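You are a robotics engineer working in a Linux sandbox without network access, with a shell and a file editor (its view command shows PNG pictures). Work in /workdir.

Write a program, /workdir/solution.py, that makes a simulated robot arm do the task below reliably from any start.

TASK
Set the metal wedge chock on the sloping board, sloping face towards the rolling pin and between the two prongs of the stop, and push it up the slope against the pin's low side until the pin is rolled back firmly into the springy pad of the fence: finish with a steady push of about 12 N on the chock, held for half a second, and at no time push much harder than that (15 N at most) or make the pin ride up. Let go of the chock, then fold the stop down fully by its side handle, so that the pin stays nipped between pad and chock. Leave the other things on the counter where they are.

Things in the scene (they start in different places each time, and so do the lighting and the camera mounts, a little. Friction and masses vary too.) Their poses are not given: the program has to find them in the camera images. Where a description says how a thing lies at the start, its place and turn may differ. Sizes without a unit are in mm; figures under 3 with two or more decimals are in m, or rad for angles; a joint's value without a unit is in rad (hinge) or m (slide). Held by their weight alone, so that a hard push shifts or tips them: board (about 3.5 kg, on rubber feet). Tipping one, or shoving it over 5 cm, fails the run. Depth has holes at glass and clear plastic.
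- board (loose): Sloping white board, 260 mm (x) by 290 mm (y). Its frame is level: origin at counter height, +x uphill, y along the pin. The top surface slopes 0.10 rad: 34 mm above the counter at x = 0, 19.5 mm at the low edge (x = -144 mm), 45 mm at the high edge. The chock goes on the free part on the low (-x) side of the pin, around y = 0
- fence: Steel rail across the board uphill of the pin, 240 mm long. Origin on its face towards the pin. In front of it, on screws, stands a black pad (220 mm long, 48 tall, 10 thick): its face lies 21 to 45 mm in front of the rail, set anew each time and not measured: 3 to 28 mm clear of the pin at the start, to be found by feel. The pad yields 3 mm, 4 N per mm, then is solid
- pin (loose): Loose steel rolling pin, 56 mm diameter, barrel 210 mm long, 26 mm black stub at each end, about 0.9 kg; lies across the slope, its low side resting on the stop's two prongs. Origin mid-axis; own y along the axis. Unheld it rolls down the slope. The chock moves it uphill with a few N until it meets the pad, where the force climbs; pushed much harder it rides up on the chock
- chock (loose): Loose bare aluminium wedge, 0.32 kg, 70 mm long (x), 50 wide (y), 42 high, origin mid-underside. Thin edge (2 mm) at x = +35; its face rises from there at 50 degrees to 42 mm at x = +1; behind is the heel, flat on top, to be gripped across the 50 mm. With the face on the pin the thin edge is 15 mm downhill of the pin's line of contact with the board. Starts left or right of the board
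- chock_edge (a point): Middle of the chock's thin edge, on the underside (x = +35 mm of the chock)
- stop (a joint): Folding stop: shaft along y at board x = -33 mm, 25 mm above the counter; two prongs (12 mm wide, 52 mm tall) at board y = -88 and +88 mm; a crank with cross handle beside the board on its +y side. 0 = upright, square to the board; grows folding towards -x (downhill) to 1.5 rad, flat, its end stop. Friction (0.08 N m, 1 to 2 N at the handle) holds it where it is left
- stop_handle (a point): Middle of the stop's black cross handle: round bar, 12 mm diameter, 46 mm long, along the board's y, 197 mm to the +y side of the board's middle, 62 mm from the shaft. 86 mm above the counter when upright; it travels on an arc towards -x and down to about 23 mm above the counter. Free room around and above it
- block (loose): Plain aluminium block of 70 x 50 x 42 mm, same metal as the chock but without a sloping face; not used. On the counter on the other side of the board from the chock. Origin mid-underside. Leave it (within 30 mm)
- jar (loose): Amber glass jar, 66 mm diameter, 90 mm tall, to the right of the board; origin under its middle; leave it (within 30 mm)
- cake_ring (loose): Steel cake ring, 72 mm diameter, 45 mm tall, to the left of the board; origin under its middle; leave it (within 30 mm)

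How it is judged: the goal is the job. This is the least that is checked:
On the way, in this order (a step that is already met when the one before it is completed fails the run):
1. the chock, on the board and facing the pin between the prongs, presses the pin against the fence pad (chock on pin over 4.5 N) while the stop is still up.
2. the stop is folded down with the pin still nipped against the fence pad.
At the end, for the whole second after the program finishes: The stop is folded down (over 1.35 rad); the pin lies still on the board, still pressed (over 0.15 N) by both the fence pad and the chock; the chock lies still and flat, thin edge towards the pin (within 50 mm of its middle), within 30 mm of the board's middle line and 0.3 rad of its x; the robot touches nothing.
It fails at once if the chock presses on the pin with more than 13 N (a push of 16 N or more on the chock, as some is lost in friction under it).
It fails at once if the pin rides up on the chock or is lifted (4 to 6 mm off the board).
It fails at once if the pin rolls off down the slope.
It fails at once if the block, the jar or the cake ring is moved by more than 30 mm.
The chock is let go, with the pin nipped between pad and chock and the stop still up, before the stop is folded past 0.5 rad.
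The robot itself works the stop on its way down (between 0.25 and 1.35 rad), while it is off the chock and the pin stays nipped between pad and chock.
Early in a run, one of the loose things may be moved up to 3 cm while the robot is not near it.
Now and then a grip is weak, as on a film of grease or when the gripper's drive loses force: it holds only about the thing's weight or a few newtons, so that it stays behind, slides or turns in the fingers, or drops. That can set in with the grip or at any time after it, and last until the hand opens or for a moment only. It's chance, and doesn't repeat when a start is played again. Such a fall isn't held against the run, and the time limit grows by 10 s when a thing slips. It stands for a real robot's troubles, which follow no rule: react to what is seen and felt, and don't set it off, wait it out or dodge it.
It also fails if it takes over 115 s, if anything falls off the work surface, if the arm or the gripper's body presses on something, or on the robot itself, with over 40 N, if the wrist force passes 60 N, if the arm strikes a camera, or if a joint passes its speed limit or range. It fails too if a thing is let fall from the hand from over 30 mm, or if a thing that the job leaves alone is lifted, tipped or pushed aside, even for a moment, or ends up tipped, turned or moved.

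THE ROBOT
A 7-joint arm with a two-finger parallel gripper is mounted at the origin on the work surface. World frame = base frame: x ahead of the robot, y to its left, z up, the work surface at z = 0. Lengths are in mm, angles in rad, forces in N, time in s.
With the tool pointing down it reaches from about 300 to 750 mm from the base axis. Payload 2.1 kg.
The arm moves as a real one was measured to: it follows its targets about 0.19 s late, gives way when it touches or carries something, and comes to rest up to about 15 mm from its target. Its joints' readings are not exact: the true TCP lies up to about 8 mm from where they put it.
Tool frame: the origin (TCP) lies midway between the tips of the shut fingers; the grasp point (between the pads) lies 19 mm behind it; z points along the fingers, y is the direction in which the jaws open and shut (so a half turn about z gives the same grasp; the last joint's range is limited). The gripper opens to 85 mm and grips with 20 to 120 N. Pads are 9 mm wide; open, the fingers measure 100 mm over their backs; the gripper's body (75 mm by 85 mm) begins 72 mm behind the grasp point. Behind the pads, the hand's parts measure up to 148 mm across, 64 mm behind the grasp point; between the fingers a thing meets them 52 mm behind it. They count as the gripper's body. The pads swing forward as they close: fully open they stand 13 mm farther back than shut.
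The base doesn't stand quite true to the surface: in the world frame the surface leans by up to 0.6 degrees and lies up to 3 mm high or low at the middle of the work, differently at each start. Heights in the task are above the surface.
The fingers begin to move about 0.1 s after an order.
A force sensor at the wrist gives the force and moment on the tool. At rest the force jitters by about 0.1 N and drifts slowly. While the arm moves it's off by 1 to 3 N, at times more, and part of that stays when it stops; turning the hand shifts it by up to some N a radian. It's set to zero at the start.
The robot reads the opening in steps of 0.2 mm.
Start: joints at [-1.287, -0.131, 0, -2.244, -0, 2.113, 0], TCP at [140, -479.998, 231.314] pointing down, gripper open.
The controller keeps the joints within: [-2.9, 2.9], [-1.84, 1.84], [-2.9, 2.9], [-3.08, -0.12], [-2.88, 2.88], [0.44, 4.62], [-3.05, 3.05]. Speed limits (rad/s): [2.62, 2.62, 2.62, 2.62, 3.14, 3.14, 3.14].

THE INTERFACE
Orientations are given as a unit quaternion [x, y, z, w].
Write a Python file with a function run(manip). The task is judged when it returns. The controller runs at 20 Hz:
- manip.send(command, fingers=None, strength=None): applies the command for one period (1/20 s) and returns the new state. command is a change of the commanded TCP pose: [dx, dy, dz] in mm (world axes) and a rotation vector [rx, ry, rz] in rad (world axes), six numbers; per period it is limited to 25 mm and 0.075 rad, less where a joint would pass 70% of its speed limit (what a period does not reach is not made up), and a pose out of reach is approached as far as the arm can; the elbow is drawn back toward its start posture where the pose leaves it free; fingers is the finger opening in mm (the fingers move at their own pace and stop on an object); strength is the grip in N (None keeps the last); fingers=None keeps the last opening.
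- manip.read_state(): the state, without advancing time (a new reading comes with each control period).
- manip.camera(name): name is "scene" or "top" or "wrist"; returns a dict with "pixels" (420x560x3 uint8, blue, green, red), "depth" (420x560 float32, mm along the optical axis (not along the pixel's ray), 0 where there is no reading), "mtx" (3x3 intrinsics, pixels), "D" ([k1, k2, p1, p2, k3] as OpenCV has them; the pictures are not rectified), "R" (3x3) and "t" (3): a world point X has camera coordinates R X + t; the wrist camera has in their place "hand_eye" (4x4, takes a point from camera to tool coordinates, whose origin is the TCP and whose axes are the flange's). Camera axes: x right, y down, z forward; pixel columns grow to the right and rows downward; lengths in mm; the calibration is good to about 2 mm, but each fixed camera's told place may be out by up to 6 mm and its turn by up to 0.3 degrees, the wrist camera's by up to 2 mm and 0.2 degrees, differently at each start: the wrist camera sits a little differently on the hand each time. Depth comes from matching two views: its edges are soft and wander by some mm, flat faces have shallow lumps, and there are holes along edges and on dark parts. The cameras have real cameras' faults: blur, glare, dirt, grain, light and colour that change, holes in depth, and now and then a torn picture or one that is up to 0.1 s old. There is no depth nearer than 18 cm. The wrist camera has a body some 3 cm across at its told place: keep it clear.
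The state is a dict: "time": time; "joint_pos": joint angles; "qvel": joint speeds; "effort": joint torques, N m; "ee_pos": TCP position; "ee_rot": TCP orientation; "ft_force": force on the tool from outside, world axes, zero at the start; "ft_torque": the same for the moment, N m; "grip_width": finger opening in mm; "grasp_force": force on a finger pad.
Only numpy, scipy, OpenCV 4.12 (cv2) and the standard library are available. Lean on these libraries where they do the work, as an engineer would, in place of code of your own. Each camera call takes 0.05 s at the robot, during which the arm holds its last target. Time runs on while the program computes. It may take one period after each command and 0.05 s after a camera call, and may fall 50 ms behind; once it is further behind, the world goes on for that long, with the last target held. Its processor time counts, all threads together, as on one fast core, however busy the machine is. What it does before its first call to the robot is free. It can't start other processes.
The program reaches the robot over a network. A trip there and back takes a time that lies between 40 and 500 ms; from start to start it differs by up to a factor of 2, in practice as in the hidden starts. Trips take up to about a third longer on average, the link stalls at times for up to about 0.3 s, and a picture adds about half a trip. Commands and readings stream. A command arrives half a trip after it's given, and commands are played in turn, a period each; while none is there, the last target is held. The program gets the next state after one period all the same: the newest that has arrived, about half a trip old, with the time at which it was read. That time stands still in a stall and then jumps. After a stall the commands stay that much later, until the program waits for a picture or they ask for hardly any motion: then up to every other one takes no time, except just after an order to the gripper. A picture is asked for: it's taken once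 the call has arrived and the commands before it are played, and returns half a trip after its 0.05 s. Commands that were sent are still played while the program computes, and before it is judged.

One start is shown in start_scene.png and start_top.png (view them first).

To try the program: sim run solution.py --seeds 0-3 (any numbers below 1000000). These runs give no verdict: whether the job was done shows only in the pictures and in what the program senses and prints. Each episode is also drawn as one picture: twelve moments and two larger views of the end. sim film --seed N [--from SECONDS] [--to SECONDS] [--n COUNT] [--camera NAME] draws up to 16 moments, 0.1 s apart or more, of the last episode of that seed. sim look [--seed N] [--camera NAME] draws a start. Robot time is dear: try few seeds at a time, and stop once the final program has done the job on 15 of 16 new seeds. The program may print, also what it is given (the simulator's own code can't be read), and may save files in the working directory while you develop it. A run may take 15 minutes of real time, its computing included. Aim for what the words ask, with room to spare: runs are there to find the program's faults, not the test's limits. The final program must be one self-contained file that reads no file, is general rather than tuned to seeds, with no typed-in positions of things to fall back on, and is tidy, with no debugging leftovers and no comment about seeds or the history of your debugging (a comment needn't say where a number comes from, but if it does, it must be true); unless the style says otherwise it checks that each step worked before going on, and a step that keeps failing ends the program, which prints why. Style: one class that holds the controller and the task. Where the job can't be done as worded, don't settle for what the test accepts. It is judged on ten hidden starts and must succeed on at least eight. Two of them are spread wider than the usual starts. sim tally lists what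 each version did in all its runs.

View /workdir/start_scene.png

View /workdir/start_top.png

```bash
cd /workdir; ls -la; sim --help; sim run --help; sim look --help; sim film --help; nproc; python3 -c "import cv2,scipy,numpy;print(cv2.__version__,scipy.__version__,numpy.__version__)"; python3 -c "import matplotlib"
```

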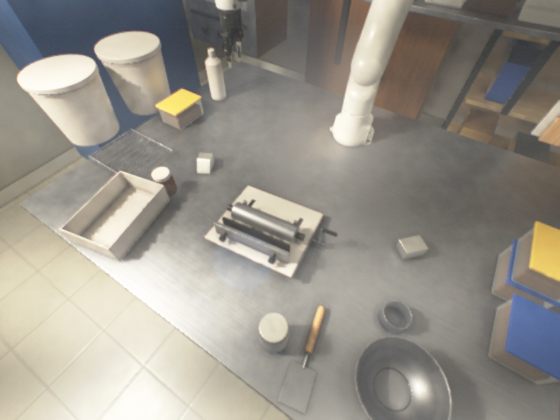

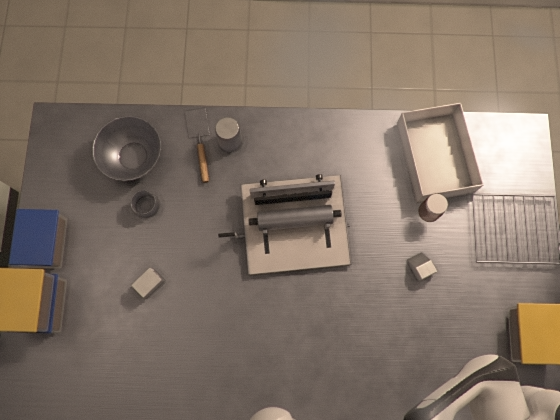

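```text
total 576
drwxr-xr-x  3 agent agent   4096 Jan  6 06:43 .
drwxr-xr-x 23 root  root    4096 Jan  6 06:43 ..
drwxr-xr-x  2 agent agent   4096 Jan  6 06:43 pics
-rw-r--r--  1 agent agent 276259 Jan  1  1970 start_scene.png
-rw-r--r--  1 agent agent 297024 Jan  1  1970 start_top.png
usage: sim [-h] {run,look,film,tally} ...

positional arguments:
  {run,look,film,tally}

options:
  -h, --help            show this help message and exit
usage: sim run [-h] [--seeds SEEDS] [--film] program

positional arguments:
  program

options:
  -h, --help     show this help message and exit
  --seeds SEEDS
  --film
usage: sim look [-h] [--seed SEED] [--camera CAMERA]

options:
  -h, --help       show this help message and exit
  --seed SEED
  --camera CAMERA
usage: sim film [-h] [--seed SEED] [--from START] [--to STOP] [--n N]
                [--camera CAMERA]

options:
  -h, --help       show this help message and exit
  --seed SEED
  --from START
  --to STOP
  --n N
  --camera CAMERA
4
4.12.0 1.16.1 2.3.5
Traceback (most recent call last):
  File "<string>", line 1, in <module>
    import matplotlib
ModuleNotFoundError: No module named 'matplotlib'
```

```bash
cd /workdir; for s in 1 2 3 4 5 6; do sim look --seed $s --camera top; done; sim look --seed 1 --camera wrist; ls pics; sim tally
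```

```text
picture: /workdir/pics/look_1.png
picture: /workdir/pics/look_2.png
picture: /workdir/pics/look_3.png
picture: /workdir/pics/look_4.png
picture: /workdir/pics/look_5.png
picture: /workdir/pics/look_6.png
picture: /workdir/pics/look_7.png
look_1.png
look_2.png
look_3.png
look_4.png
look_5.png
look_6.png
look_7.png
no runs yet
```

```bash
cd /workdir; python3 -c "
import cv2,numpy as np
im=[cv2.imread(f'pics/look_{i}.png') for i in range(1,8)]
print([i.shape for i in im])
im=[cv2.resize(i,(560,420)) for i in im]
im+= [im[0]*0]*2
cv2.imwrite('m.png',np.vstack([np.hstack(im[i:i+3]) for i in (0,3,6)]))"
```

View /workdir/m.png

```text
[(420, 560, 3), (420, 560, 3), (420, 560, 3), (420, 560, 3), (420, 560, 3), (420, 560, 3), (420, 560, 3)]
```

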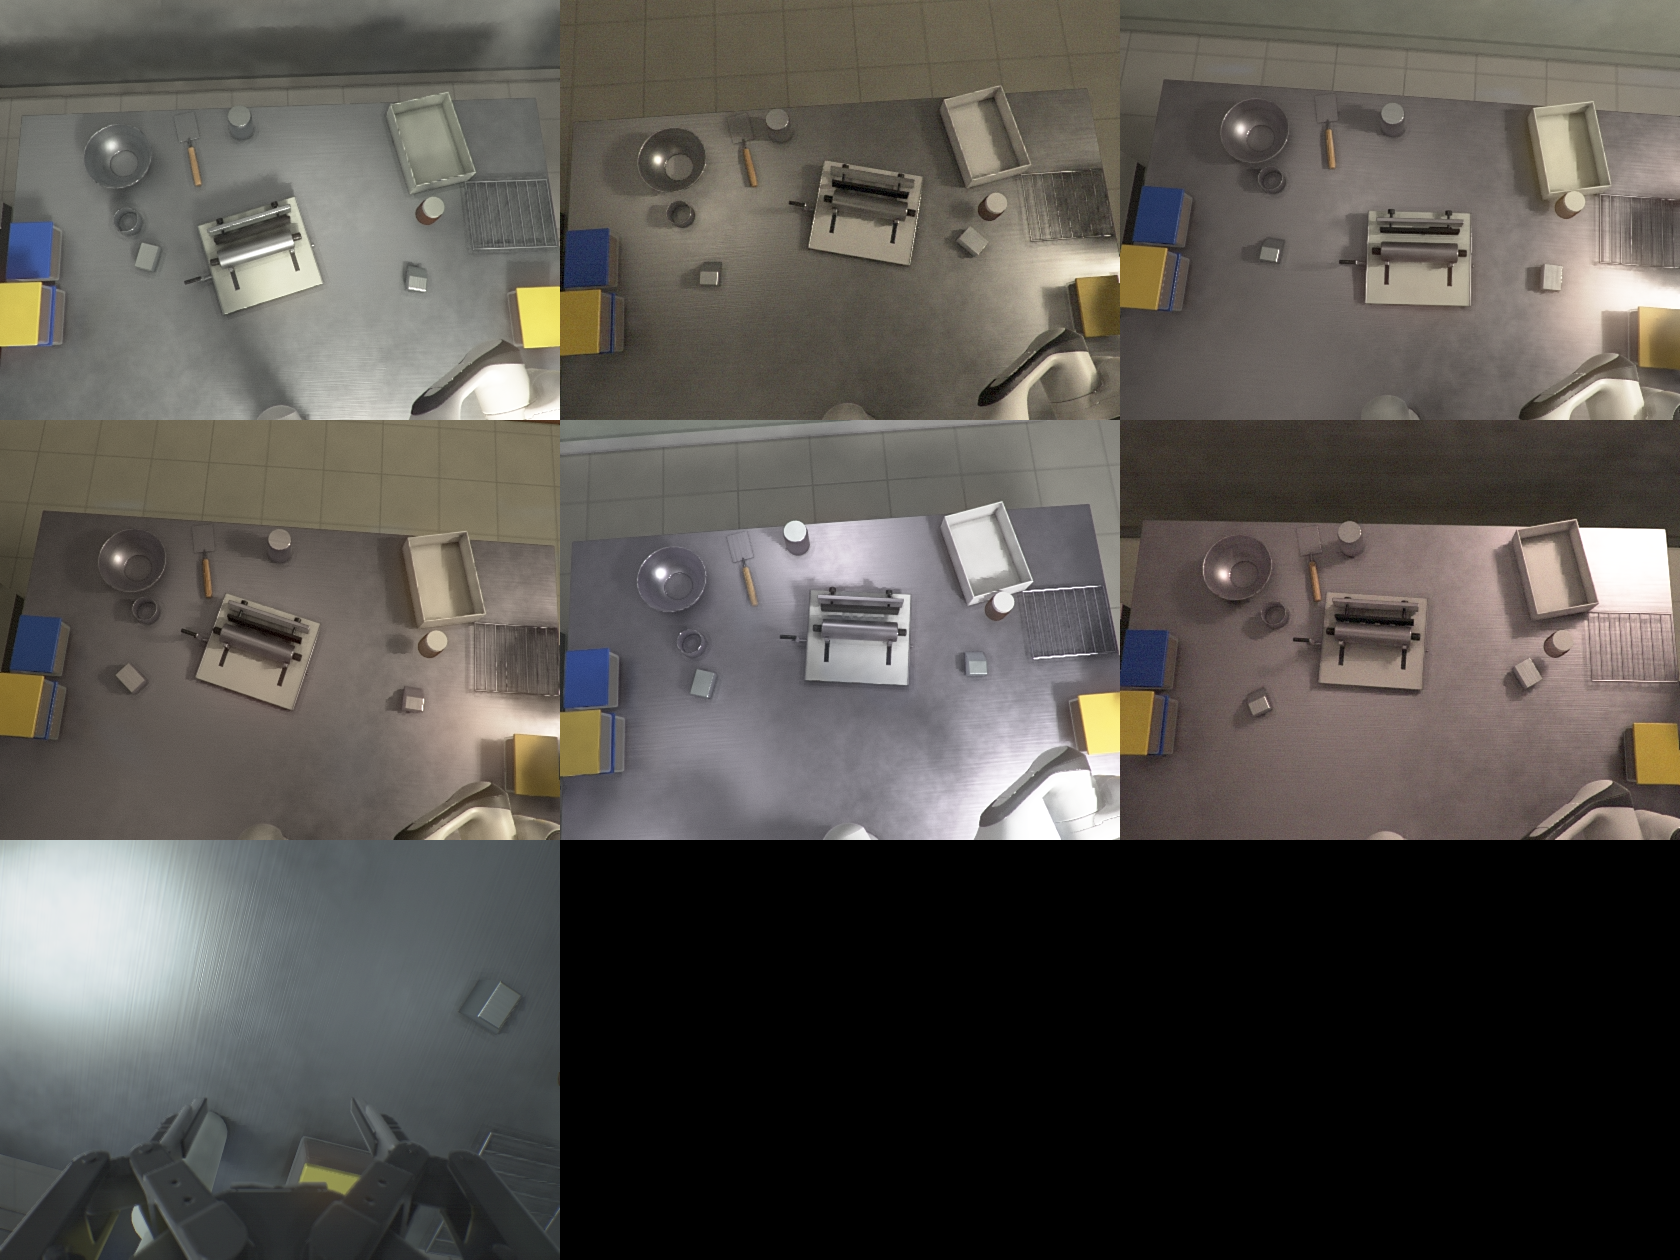

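```bash
cd /workdir; mkdir -p d; cat > cap.py <<'E'
import pickle,time,numpy as np
def run(m):
    s=m.read_state(); print(s)
    out={'s':s}
    for n in ('top','scene','wrist'):
        out[n]=m.camera(n); print(n,{k:v for k,v in out[n].items() if k not in('pixels','depth')}, m.read_state()['time'])
    out['top2']=m.camera('top')
    pickle.dump(out,open('d/cap_%d.pkl'%(time.time()*10%1e7),'wb'))
E
sim run cap.py --seeds 1-4; ls d pics
```

```text
seed 1: ran (2.99 s)
  peaks (forces smoothed over 0.04 s; joint_speed as a share of its limit): {'wrist_N': 0.06, 'joint_speed': 0.0}
  printed:
    {'time': 0.0, 'joint_pos': array([-1.28699849e+00, -1.32311185e-01,  1.47995196e-04, -2.24308802e+00,
            2.15574539e-06,  2.11279762e+00, -3.22426781e-06]), 'qvel': array([-0.00239452,  0.00026532,  0.00287222,  0.00206902,  0.00191977,
            0.00147989,  0.00088397]), 'effort': array([ 1.95752257e-01, -2.59576621e+01,  7.76547269e-02,  2.29730281e+01,
            6.95009614e-01,  2.32625387e+00, -2.49508978e-02]), 'ee_pos': array([ 140.20302461, -480.43261891,  232.21432677]), 'ee_rot': array([ 8.00045358e-01, -5.99938667e-01,  8.03056659e-04,  6.13247301e-04]), 'ft_force': array([0., 0., 0.]), 'ft_torque': array([ 0.00522262, -0.01194911,  0.00353526]), 'grasp_force': 0.0, 'grip_width': 85.488}
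    top {'mtx': array([[532.7       ,   0.        , 286.03333333],
           [  0.        , 532.7       , 223.96666667],
           [  0.        ,   0.        ,   1.        ]]), 'D': array([-0.0193,  0.    ,  0.    ,  0.    ,  0.    ]), 'R': array([[-0.03473368, -0.99935536, -0.00907935],
           [-0.9740521 ,  0.03588443, -0.22346098],
           [ 0.22364274,  0.00108214, -0.97467059]]), 't': array([  21.91130491,  575.61753832, 1419.91421543])} 0.3
    scene {'mtx': array([[288.32222222,   0.        , 279.5       ],
           [  0.        , 288.32222222, 209.5       ],
           [  0.        ,   0.        ,   1.        ]]), 'D': array([-0.0091,  0.0116,  0.    ,  0.    ,  0.    ]), 'R': array([[-0.51670934,  0.85610574,  0.00971645],
           [ 0.68202789,  0.41845056, -0.59978087],
           [-0.51754171, -0.30328549, -0.8001053 ]]), 't': array([ 282.4461344 , -349.85621088, 1199.71404903])} 0.65
    wrist {'mtx': array([[292.01666667,   0.        , 279.5       ],
           [  0.        , 296.15833333, 209.5       ],
           [  0.        ,   0.        ,   1.        ]]), 'D': array([-0.0428, -0.001 ,  0.    ,  0.    ,  0.    ]), 'hand_eye': array([[ 6.20398634e-04,  9.62447339e-01,  2.71467741e-01,
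            -7.64307258e+01],
           [-9.99999613e-01,  7.66272028e-04, -4.31351734e-04,
             1.13919286e+00],
           [-6.23171466e-04, -2.71467368e-01,  9.62447442e-01,
            -1.70553552e+02],
           [ 0.00000000e+00,  0.00000000e+00,  0.00000000e+00,
             1.00000000e+00]])} 1.1583
seed 2: ran (2.87 s)
  peaks (forces smoothed over 0.04 s; joint_speed as a share of its limit): {'wrist_N': 0.05, 'joint_speed': 0.0}
  printed:
    {'time': 0.0, 'joint_pos': array([-1.28698753e+00, -1.32305586e-01,  2.73275301e-04, -2.24307828e+00,
           -6.66683982e-06,  2.11280450e+00,  2.00780456e-06]), 'qvel': array([ 1.63140031e-03,  1.40742261e-03,  1.70963105e-03, -1.90841432e-03,
            1.53804845e-03,  5.75860196e-05,  2.02441660e-04]), 'effort': array([ -0.13103813, -25.8441674 ,  -0.30161707,  23.00115695,
             0.68769928,   2.33430514,  -0.02797753]), 'ee_pos': array([ 140.26614858, -480.42005246,  232.2166158 ]), 'ee_rot': array([ 8.00085689e-01, -5.99884870e-01,  8.00280480e-04,  6.26131040e-04]), 'ft_force': array([0., 0., 0.]), 'ft_torque': array([ 0.0013153 ,  0.00686199, -0.0037373 ]), 'grasp_force': 0.0, 'grip_width': 85.488}
    top {'mtx': array([[532.7       ,   0.        , 286.03333333],
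           [  0.        , 532.7       , 223.96666667],
           [  0.        ,   0.        ,   1.        ]]), 'D': array([-0.0193,  0.    ,  0.    ,  0.    ,  0.    ]), 'R': array([[-0.07284784, -0.99733386, -0.00428447],
           [-0.97027119,  0.07186392, -0.23110474],
           [ 0.23079648, -0.01267839, -0.97291944]]), 't': array([  29.28795653,  582.59533238, 1418.03154446])} 0.3
    scene {'mtx': array([[288.32222222,   0.        , 279.5       ],
           [  0.        , 288.32222222, 209.5       ],
           [  0.        ,   0.        ,   1.        ]]), 'D': array([-0.0091,  0.0116,  0.    ,  0.    ,  0.    ]), 'R': array([[-0.5612113 ,  0.82762555, -0.00882238],
           [ 0.66606614,  0.44527932, -0.59839972],
           [-0.49132247, -0.34170497, -0.80114914]]), 't': array([ 335.95824229, -339.59042145, 1220.52275481])} 0.6667
    wrist {'mtx': array([[292.01666667,   0.        , 279.5       ],
           [  0.        , 296.15833333, 209.5       ],
           [  0.        ,   0.        ,   1.        ]]), 'D': array([-0.0428, -0.001 ,  0.    ,  0.    ,  0.    ]), 'hand_eye': array([[ 6.20398634e-04,  9.62447339e-01,  2.71467741e-01,
            -7.64295454e+01],
           [-9.99999613e-01,  7.66272028e-04, -4.31351734e-04,
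             1.14040975e+00],
           [-6.23171466e-04, -2.71467368e-01,  9.62447442e-01,
            -1.70554246e+02],
           [ 0.00000000e+00,  0.00000000e+00,  0.00000000e+00,
             1.00000000e+00]])} 1.05
seed 3: ran (2.59 s)
  peaks (forces smoothed over 0.04 s; joint_speed as a share of its limit): {'wrist_N': 0.04, 'joint_speed': 0.0}
  printed:
    {'time': 0.0, 'joint_pos': array([-1.28699557e+00, -1.32312385e-01,  3.33055636e-04, -2.24308056e+00,
            1.32525803e-05,  2.11279364e+00,  4.39856677e-06]), 'qvel': array([ 0.00029644,  0.00160429, -0.00037674, -0.00215354, -0.00024012,
           -0.00202551,  0.00050286]), 'effort': array([-3.04995616e-01, -2.60081711e+01, -5.02034667e-01,  2.29470903e+01,
            6.81440284e-01,  2.32390840e+00, -2.05933920e-02]), 'ee_pos': array([ 140.29302235, -480.40853531,  232.21800613]), 'ee_rot': array([ 8.00097261e-01, -5.99869441e-01,  8.00514333e-04,  6.20531518e-04]), 'ft_force': array([0., 0., 0.]), 'ft_torque': array([-0.00347588, -0.0048321 , -0.00738912]), 'grasp_force': 0.0, 'grip_width': 85.488}
    top {'mtx': array([[532.7       ,   0.        , 286.03333333],
           [  0.        , 532.7       , 223.96666667],
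           [  0.        ,   0.        ,   1.        ]]), 'D': array([-0.0193,  0.    ,  0.    ,  0.    ,  0.    ]), 'R': array([[ 0.07446658, -0.99720562,  0.00597333],
           [-0.97384951, -0.07400913, -0.21480172],
           [ 0.21464356,  0.01017842, -0.97663941]]), 't': array([ -32.26598968,  558.6429268 , 1423.91753955])} 0.2333
    scene {'mtx': array([[288.32222222,   0.        , 279.5       ],
           [  0.        , 288.32222222, 209.5       ],
           [  0.        ,   0.        ,   1.        ]]), 'D': array([-0.0091,  0.0116,  0.    ,  0.    ,  0.    ]), 'R': array([[-0.54846599,  0.83612762, -0.00869838],
           [ 0.67956344,  0.43965664, -0.5872781 ],
           [-0.48721514, -0.32801316, -0.80933848]]), 't': array([ 326.85041532, -348.94231828, 1212.77133031])} 0.525
    wrist {'mtx': array([[292.01666667,   0.        , 279.5       ],
           [  0.        , 296.15833333, 209.5       ],
           [  0.        ,   0.        ,   1.        ]]), 'D': array([-0.0428, -0.001 ,  0.    ,  0.    ,  0.    ]), 'hand_eye': array([[ 6.20398634e-04,  9.62447339e-01,  2.71467741e-01,
            -7.64306579e+01],
           [-9.99999613e-01,  7.66272028e-04, -4.31351734e-04,
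             1.13822322e+00],
           [-6.23171466e-04, -2.71467368e-01,  9.62447442e-01,
            -1.70553410e+02],
           [ 0.00000000e+00,  0.00000000e+00,  0.00000000e+00,
             1.00000000e+00]])} 0.9
seed 4: ran (2.43 s)
  peaks (forces smoothed over 0.04 s; joint_speed as a share of its limit): {'wrist_N': 0.04, 'joint_speed': 0.0}
  printed:
    {'time': 0.0, 'joint_pos': array([-1.28699652e+00, -1.32312468e-01,  1.68918608e-04, -2.24307547e+00,
            3.87296775e-06,  2.11279228e+00, -1.32182688e-05]), 'qvel': array([-0.00071037, -0.00132393, -0.0009871 , -0.00052848,  0.00098945,
           -0.00114179,  0.00074558]), 'effort': array([ 1.44272129e-01, -2.60156694e+01,  1.20620132e-02,  2.29540873e+01,
            6.88163398e-01,  2.32704379e+00, -3.05446367e-02]), 'ee_pos': array([ 140.21509934, -480.43312469,  232.22027281]), 'ee_rot': array([ 8.00054900e-01, -5.99925934e-01,  8.06070126e-04,  6.16304274e-04]), 'ft_force': array([0., 0., 0.]), 'ft_torque': array([ 0.01372468, -0.00985764,  0.01473873]), 'grasp_force': 0.0, 'grip_width': 85.488}
    top {'mtx': array([[532.7       ,   0.        , 286.03333333],
           [  0.        , 532.7       , 223.96666667],
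           [  0.        ,   0.        ,   1.        ]]), 'D': array([-0.0193,  0.    ,  0.    ,  0.    ,  0.    ]), 'R': array([[ 0.06789681, -0.99767742,  0.0054574 ],
           [-0.97170706, -0.06736772, -0.22637797],
           [ 0.22621984,  0.01006734, -0.97402425]]), 't': array([ -36.19789424,  577.48372275, 1424.58390665])} 0.2083
    scene {'mtx': array([[288.32222222,   0.        , 279.5       ],
           [  0.        , 288.32222222, 209.5       ],
           [  0.        ,   0.        ,   1.        ]]), 'D': array([-0.0091,  0.0116,  0.    ,  0.    ,  0.    ]), 'R': array([[-0.52736156,  0.84963649, -0.00276   ],
           [ 0.66781908,  0.41249653, -0.61956783],
           [-0.52526895, -0.32857944, -0.78493827]]), 't': array([ 278.019173  , -324.91400448, 1244.18187267])} 0.4833
    wrist {'mtx': array([[292.01666667,   0.        , 279.5       ],
           [  0.        , 296.15833333, 209.5       ],
           [  0.        ,   0.        ,   1.        ]]), 'D': array([-0.0428, -0.001 ,  0.    ,  0.    ,  0.    ]), 'hand_eye': array([[ 6.20398634e-04,  9.62447339e-01,  2.71467741e-01,
            -7.64309831e+01],
           [-9.99999613e-01,  7.66272028e-04, -4.31351734e-04,
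             1.13958468e+00],
           [-6.23171466e-04, -2.71467368e-01,  9.62447442e-01,
            -1.70553517e+02],
           [ 0.00000000e+00,  0.00000000e+00,  0.00000000e+00,
             1.00000000e+00]])} 0.725
4 run
d:
cap_2178615.pkl
cap_2178625.pkl
cap_2178626.pkl
cap_2178635.pkl

pics:
look_1.png
look_2.png
look_3.png
look_4.png
look_5.png
look_6.png
look_7.png
```

```bash
cd /workdir; cat > u.py <<'E'
import pickle,glob,numpy as np,cv2
from scipy.spatial.transform import Rotation as Ro
def cloud(c,s=None):
    h,w=c['depth'].shape
    uv=np.stack(np.meshgrid(np.arange(w),np.arange(h)),-1).astype(np.float32).reshape(-1,1,2)
    n=cv2.undistortPoints(uv,c['mtx'],c['D']).reshape(h,w,2)
    P=np.dstack([n,np.ones((h,w))])*c['depth'][...,None]
    if 'R' in c: X=(P-c['t'])@c['R']
    else:
        H=c['hand_eye']; X=(P@H[:3,:3].T+H[:3,3])@Ro.from_quat(s['ee_rot']).as_matrix().T+s['ee_pos']
    X[c['depth']==0]=np.nan
    return X
def col(z,a,b):
    v=cv2.applyColorMap(np.uint8(np.clip((np.nan_to_num(z)-a)/(b-a),0,1)*255),cv2.COLORMAP_TURBO); v[np.isnan(z)]=0; return v
E
python3 -c "
from u import *
rows=[]
for f in sorted(glob.glob('d/cap*'))[:3]:
    o=pickle.load(open(f,'rb'))
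    r=[]
    for n in ('top','scene'):
        X=cloud(o[n]); sl=np.s_[140:340,80:480] if n=='top' else np.s_[120:320,100:500]
        r.append(cv2.resize(col(X[...,2],-10,110)[sl],None,fx=2,fy=2,interpolation=0))
    rows.append(np.hstack(r))
cv2.imwrite('m.png',np.vstack(rows))"
```

View /workdir/m.png

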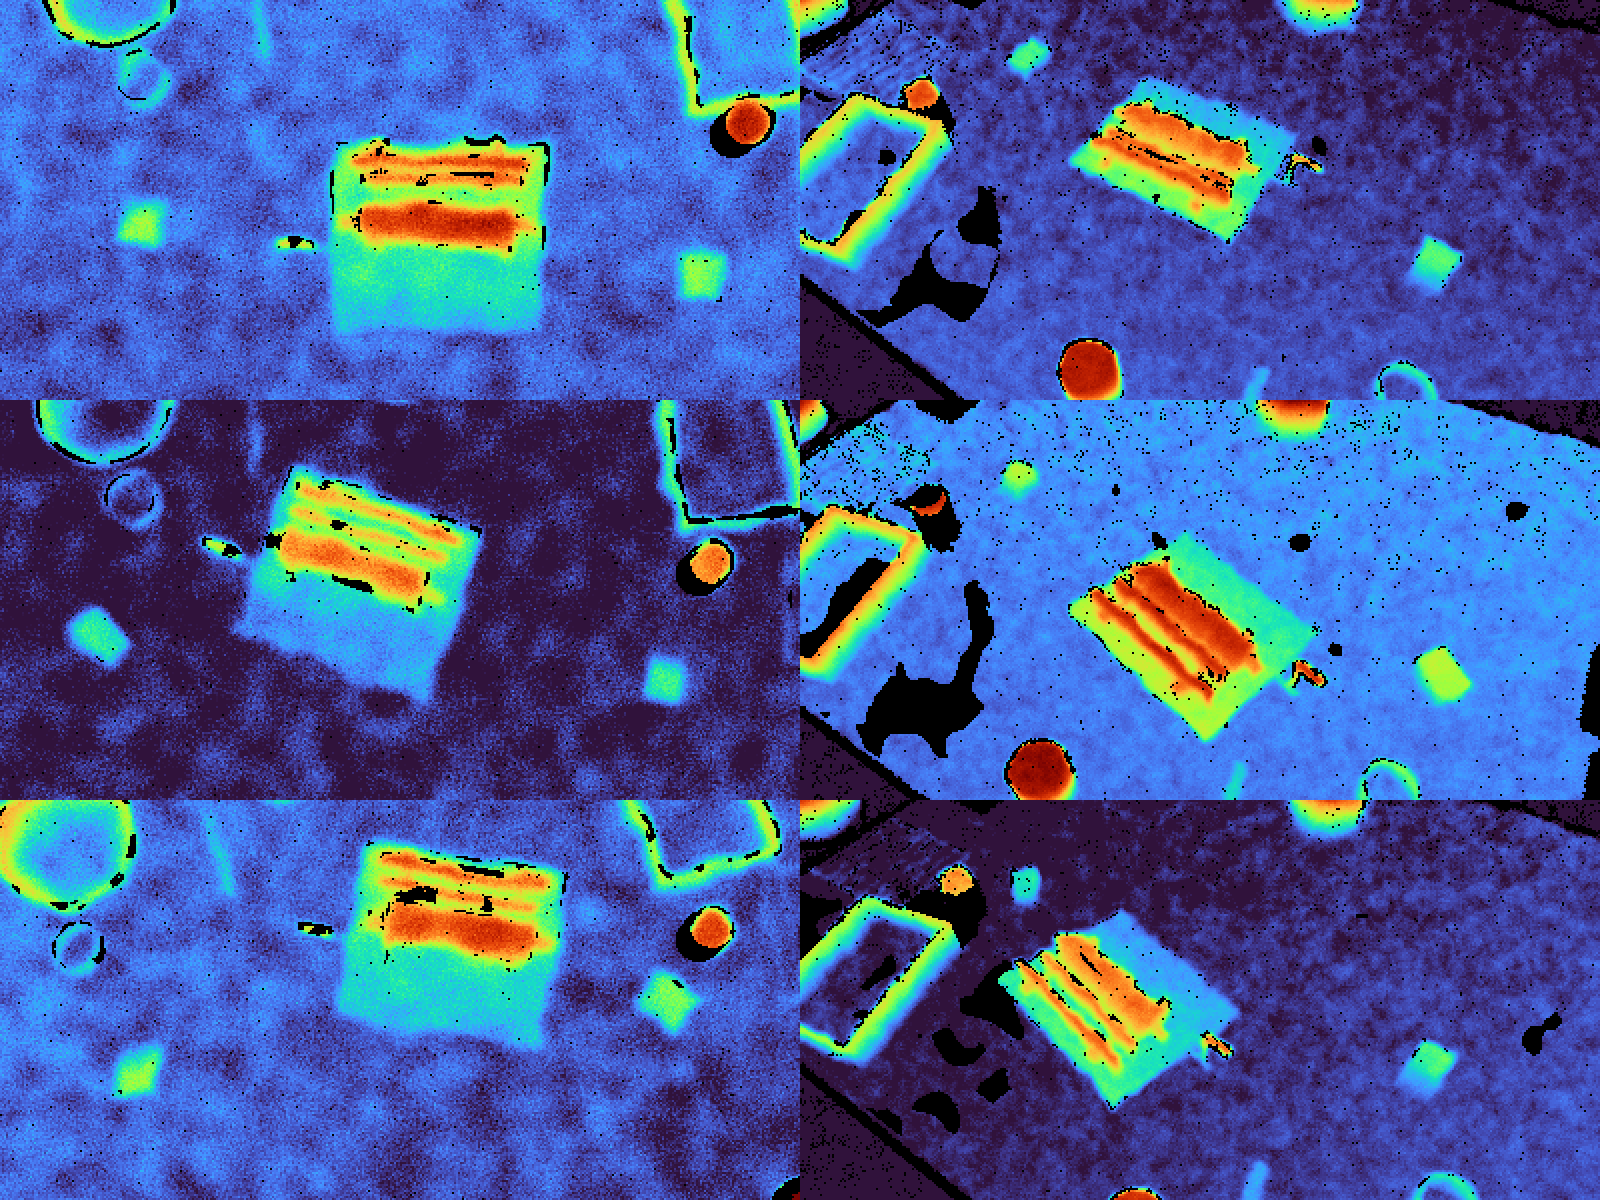

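```bash
cd /workdir; cat > c1.py <<'E'
from u import *
from scipy import ndimage as ni
def plane(P,tol=(15,8,5)):
    A=np.c_[P[:,:2],np.ones(len(P))]; c=np.array([0,0,np.median(P[:,2])])
    for t in tol:
        k=abs(P[:,2]-A@c)<t; c=np.linalg.lstsq(A[k],P[k,2],rcond=None)[0]
    return c
G=4.; X0,Y0=150,-700; NX,NY=190,350
def hmap(c):
    P=cloud(c).reshape(-1,3); P=P[np.isfinite(P[:,0])]
    P=P[(P[:,0]>X0)&(P[:,0]<X0+G*NX)&(P[:,1]>Y0)&(P[:,1]<Y0+G*NY)&(P[:,2]>-40)]
    pl=plane(P[::7]); h=P[:,2]-P[:,:2]@pl[:2]-pl[2]
    i=((P[:,0]-X0)//G).astype(int)*NY+((P[:,1]-Y0)//G).astype(int)
    n=np.bincount(i,minlength=NX*NY).reshape(NX,NY); s=np.bincount(i,h,NX*NY).reshape(NX,NY)
    idx=ni.distance_transform_edt(n==0,return_distances=False,return_indices=True)
    return (s/np.maximum(n,1))[tuple(idx)].astype(np.float32),pl
def bmodel(x,y):
    z=np.where((x>-144)&(x<115)&(abs(y)<145),34+.1*x,0)
    z=np.where((abs(x)<28)&(abs(y)<105),62+np.sqrt(np.maximum(784-x*x,0)),z)
    return np.where((x>40)&(x<85)&(abs(y)<115),75,z)
def board(H):
    g=np.arange(-50,51)*G; gx,gy=np.meshgrid(g,g,indexing='ij'); best=[]
    Hc=np.clip(H,0,100)
    for a in np.arange(-1.2,1.21,.04):
        c,s=np.cos(a),np.sin(a); x,y=c*gx+s*gy,-s*gx+c*gy
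        T=bmodel(x,y).astype(np.float32)
        r=cv2.matchTemplate(Hc,T,cv2.TM_CCOEFF_NORMED); _,v,_,l=cv2.minMaxLoc(r)
        best.append((v,X0+(l[1]+50.5)*G,Y0+(l[0]+50.5)*G,a))
    return max(best)
def blobs(H):
    lab,n=ni.label(ni.binary_opening(ni.gaussian_filter(H,.8)>20,iterations=1)); out=[]
    for k,sl in enumerate(ni.find_objects(lab),1):
        m=lab==k; a=m.sum()*G*G
        if 1000<a<6500:
            ij=np.argwhere(m); 
            out.append((X0+(ij[:,0].mean()+.5)*G,Y0+(ij[:,1].mean()+.5)*G,a,np.percentile(H[m],90),H[ni.binary_dilation(m,iterations=3)].sum()*G*G/1000))
    return out
if __name__=='__main__':
  import time
  ims=[]
  for f in sorted(glob.glob('d/cap*')):
    o=pickle.load(open(f,'rb'))
    for n in('top','top2','scene'):
        t=time.time();H,pl=hmap(o[n]); print(n,np.round(board(H),2),pl.round(3),round(time.time()-t,2)); print(np.round(blobs(H)).tolist())
        if n!='top2': ims.append(col(H[::-1,::-1],-10,110))
  cv2.imwrite('m.png',cv2.resize(np.vstack([np.hstack(ims[i:i+2]) for i in range(0,8,2)]),None,fx=2,fy=2))
E
python3 c1.py
```

View /workdir/m.png

```text
top [ 9.30e-01  4.88e+02 -3.40e+01  4.00e-02] [ 0.011 -0.001 -0.71 ] 0.17
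[[447.0, -404.0, 3568.0, 41.0, 146.0], [458.0, 385.0, 3200.0, 44.0, 138.0], [446.0, 169.0, 1008.0, 54.0, 51.0], [872.0, 76.0, 5936.0, 98.0, 450.0]]
top2 [ 9.30e-01  4.88e+02 -3.00e+01  4.00e-02] [ 0.009 -0.001  0.194] 0.15
[[448.0, -404.0, 3632.0, 40.0, 146.0], [459.0, 390.0, 2768.0, 41.0, 116.0], [873.0, 78.0, 6224.0, 98.0, 466.0]]
scene [  0.93 484.   -26.     0.  ] [ 1.200e-02  1.000e-03 -8.146e+00] 0.13
[[185.0, -462.0, 3872.0, 398.0, 731.0], [439.0, -407.0, 4912.0, 42.0, 197.0], [452.0, 393.0, 3472.0, 43.0, 148.0], [865.0, 72.0, 6288.0, 100.0, 503.0]]
top [ 9.30e-01  5.84e+02  8.20e+01 -2.80e-01] [-6.000e-03 -3.000e-03 -5.047e+00] 0.13
[[453.0, -365.0, 2832.0, 44.0, 120.0], [461.0, 447.0, 4224.0, 45.0, 177.0], [481.0, 180.0, 1232.0, 26.0, 60.0], [626.0, -422.0, 5168.0, 89.0, 339.0], [601.0, 283.0, 1536.0, 62.0, 81.0], [882.0, 47.0, 4640.0, 98.0, 371.0]]
top2 [ 9.3e-01  5.8e+02  7.8e+01 -2.4e-01] [-5.000e-03 -3.000e-03 -5.459e+00] 0.13
[[450.0, -369.0, 2688.0, 43.0, 114.0], [462.0, 444.0, 3648.0, 42.0, 145.0], [606.0, 288.0, 1312.0, 57.0, 68.0], [882.0, 48.0, 4896.0, 99.0, 401.0]]
scene [ 9.20e-01  5.76e+02  7.80e+01 -2.40e-01] [-8.0000e-03 -1.0000e-03  1.4491e+01] 0.13
[[183.0, -460.0, 4960.0, 428.0, 1041.0], [452.0, 438.0, 4576.0, 43.0, 191.0], [446.0, -369.0, 4064.0, 42.0, 167.0], [873.0, 38.0, 6368.0, 100.0, 514.0]]
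top [ 9.4e-01  6.4e+02 -7.8e+01 -2.4e-01] [ 0.007  0.007 -1.361] 0.13
[[469.0, 384.0, 3088.0, 44.0, 129.0], [522.0, -376.0, 4432.0, 45.0, 188.0], [617.0, -445.0, 4848.0, 91.0, 313.0], [889.0, 161.0, 3376.0, 102.0, 272.0]]
top2 [ 9.4e-01  6.4e+02 -7.4e+01 -2.4e-01] [ 0.008  0.007 -1.475] 0.13
[[469.0, 384.0, 3136.0, 45.0, 132.0], [522.0, -375.0, 4272.0, 43.0, 176.0], [617.0, -446.0, 5056.0, 90.0, 327.0], [890.0, 161.0, 3040.0, 99.0, 241.0]]
scene [ 9.1e-01  6.2e+02 -8.2e+01 -2.4e-01] [ 3.000e-03  1.100e-02 -8.019e+00] 0.13
[[181.0, -461.0, 3808.0, 417.0, 838.0], [454.0, 386.0, 3360.0, 42.0, 145.0], [497.0, -377.0, 4272.0, 41.0, 173.0], [615.0, 480.0, 1168.0, 33.0, 55.0], [876.0, 157.0, 5328.0, 101.0, 433.0]]
top [9.40e-01 5.16e+02 8.60e+01 2.80e-01] [-0.008  0.004  3.706] 0.13
[[408.0, -365.0, 2752.0, 40.0, 115.0], [508.0, 404.0, 3504.0, 41.0, 144.0], [617.0, -417.0, 5104.0, 94.0, 333.0], [884.0, 125.0, 3648.0, 101.0, 302.0]]
top2 [9.40e-01 5.16e+02 8.60e+01 3.20e-01] [-8.000e-03  4.000e-03  4.026e+00] 0.13
[[408.0, -361.0, 2608.0, 39.0, 108.0], [437.0, 265.0, 1120.0, 48.0, 53.0], [505.0, 404.0, 3616.0, 42.0, 147.0], [619.0, -418.0, 4944.0, 89.0, 319.0], [884.0, 126.0, 4016.0, 99.0, 322.0]]
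scene [9.30e-01 5.16e+02 7.40e+01 2.40e-01] [-0.006  0.002 -0.217] 0.13
[[185.0, -461.0, 3568.0, 373.0, 689.0], [406.0, 230.0, 1344.0, 56.0, 71.0], [409.0, -376.0, 3744.0, 40.0, 152.0], [503.0, 390.0, 4400.0, 43.0, 184.0], [586.0, 467.0, 1056.0, 32.0, 52.0], [884.0, 108.0, 4448.0, 100.0, 369.0]]
```

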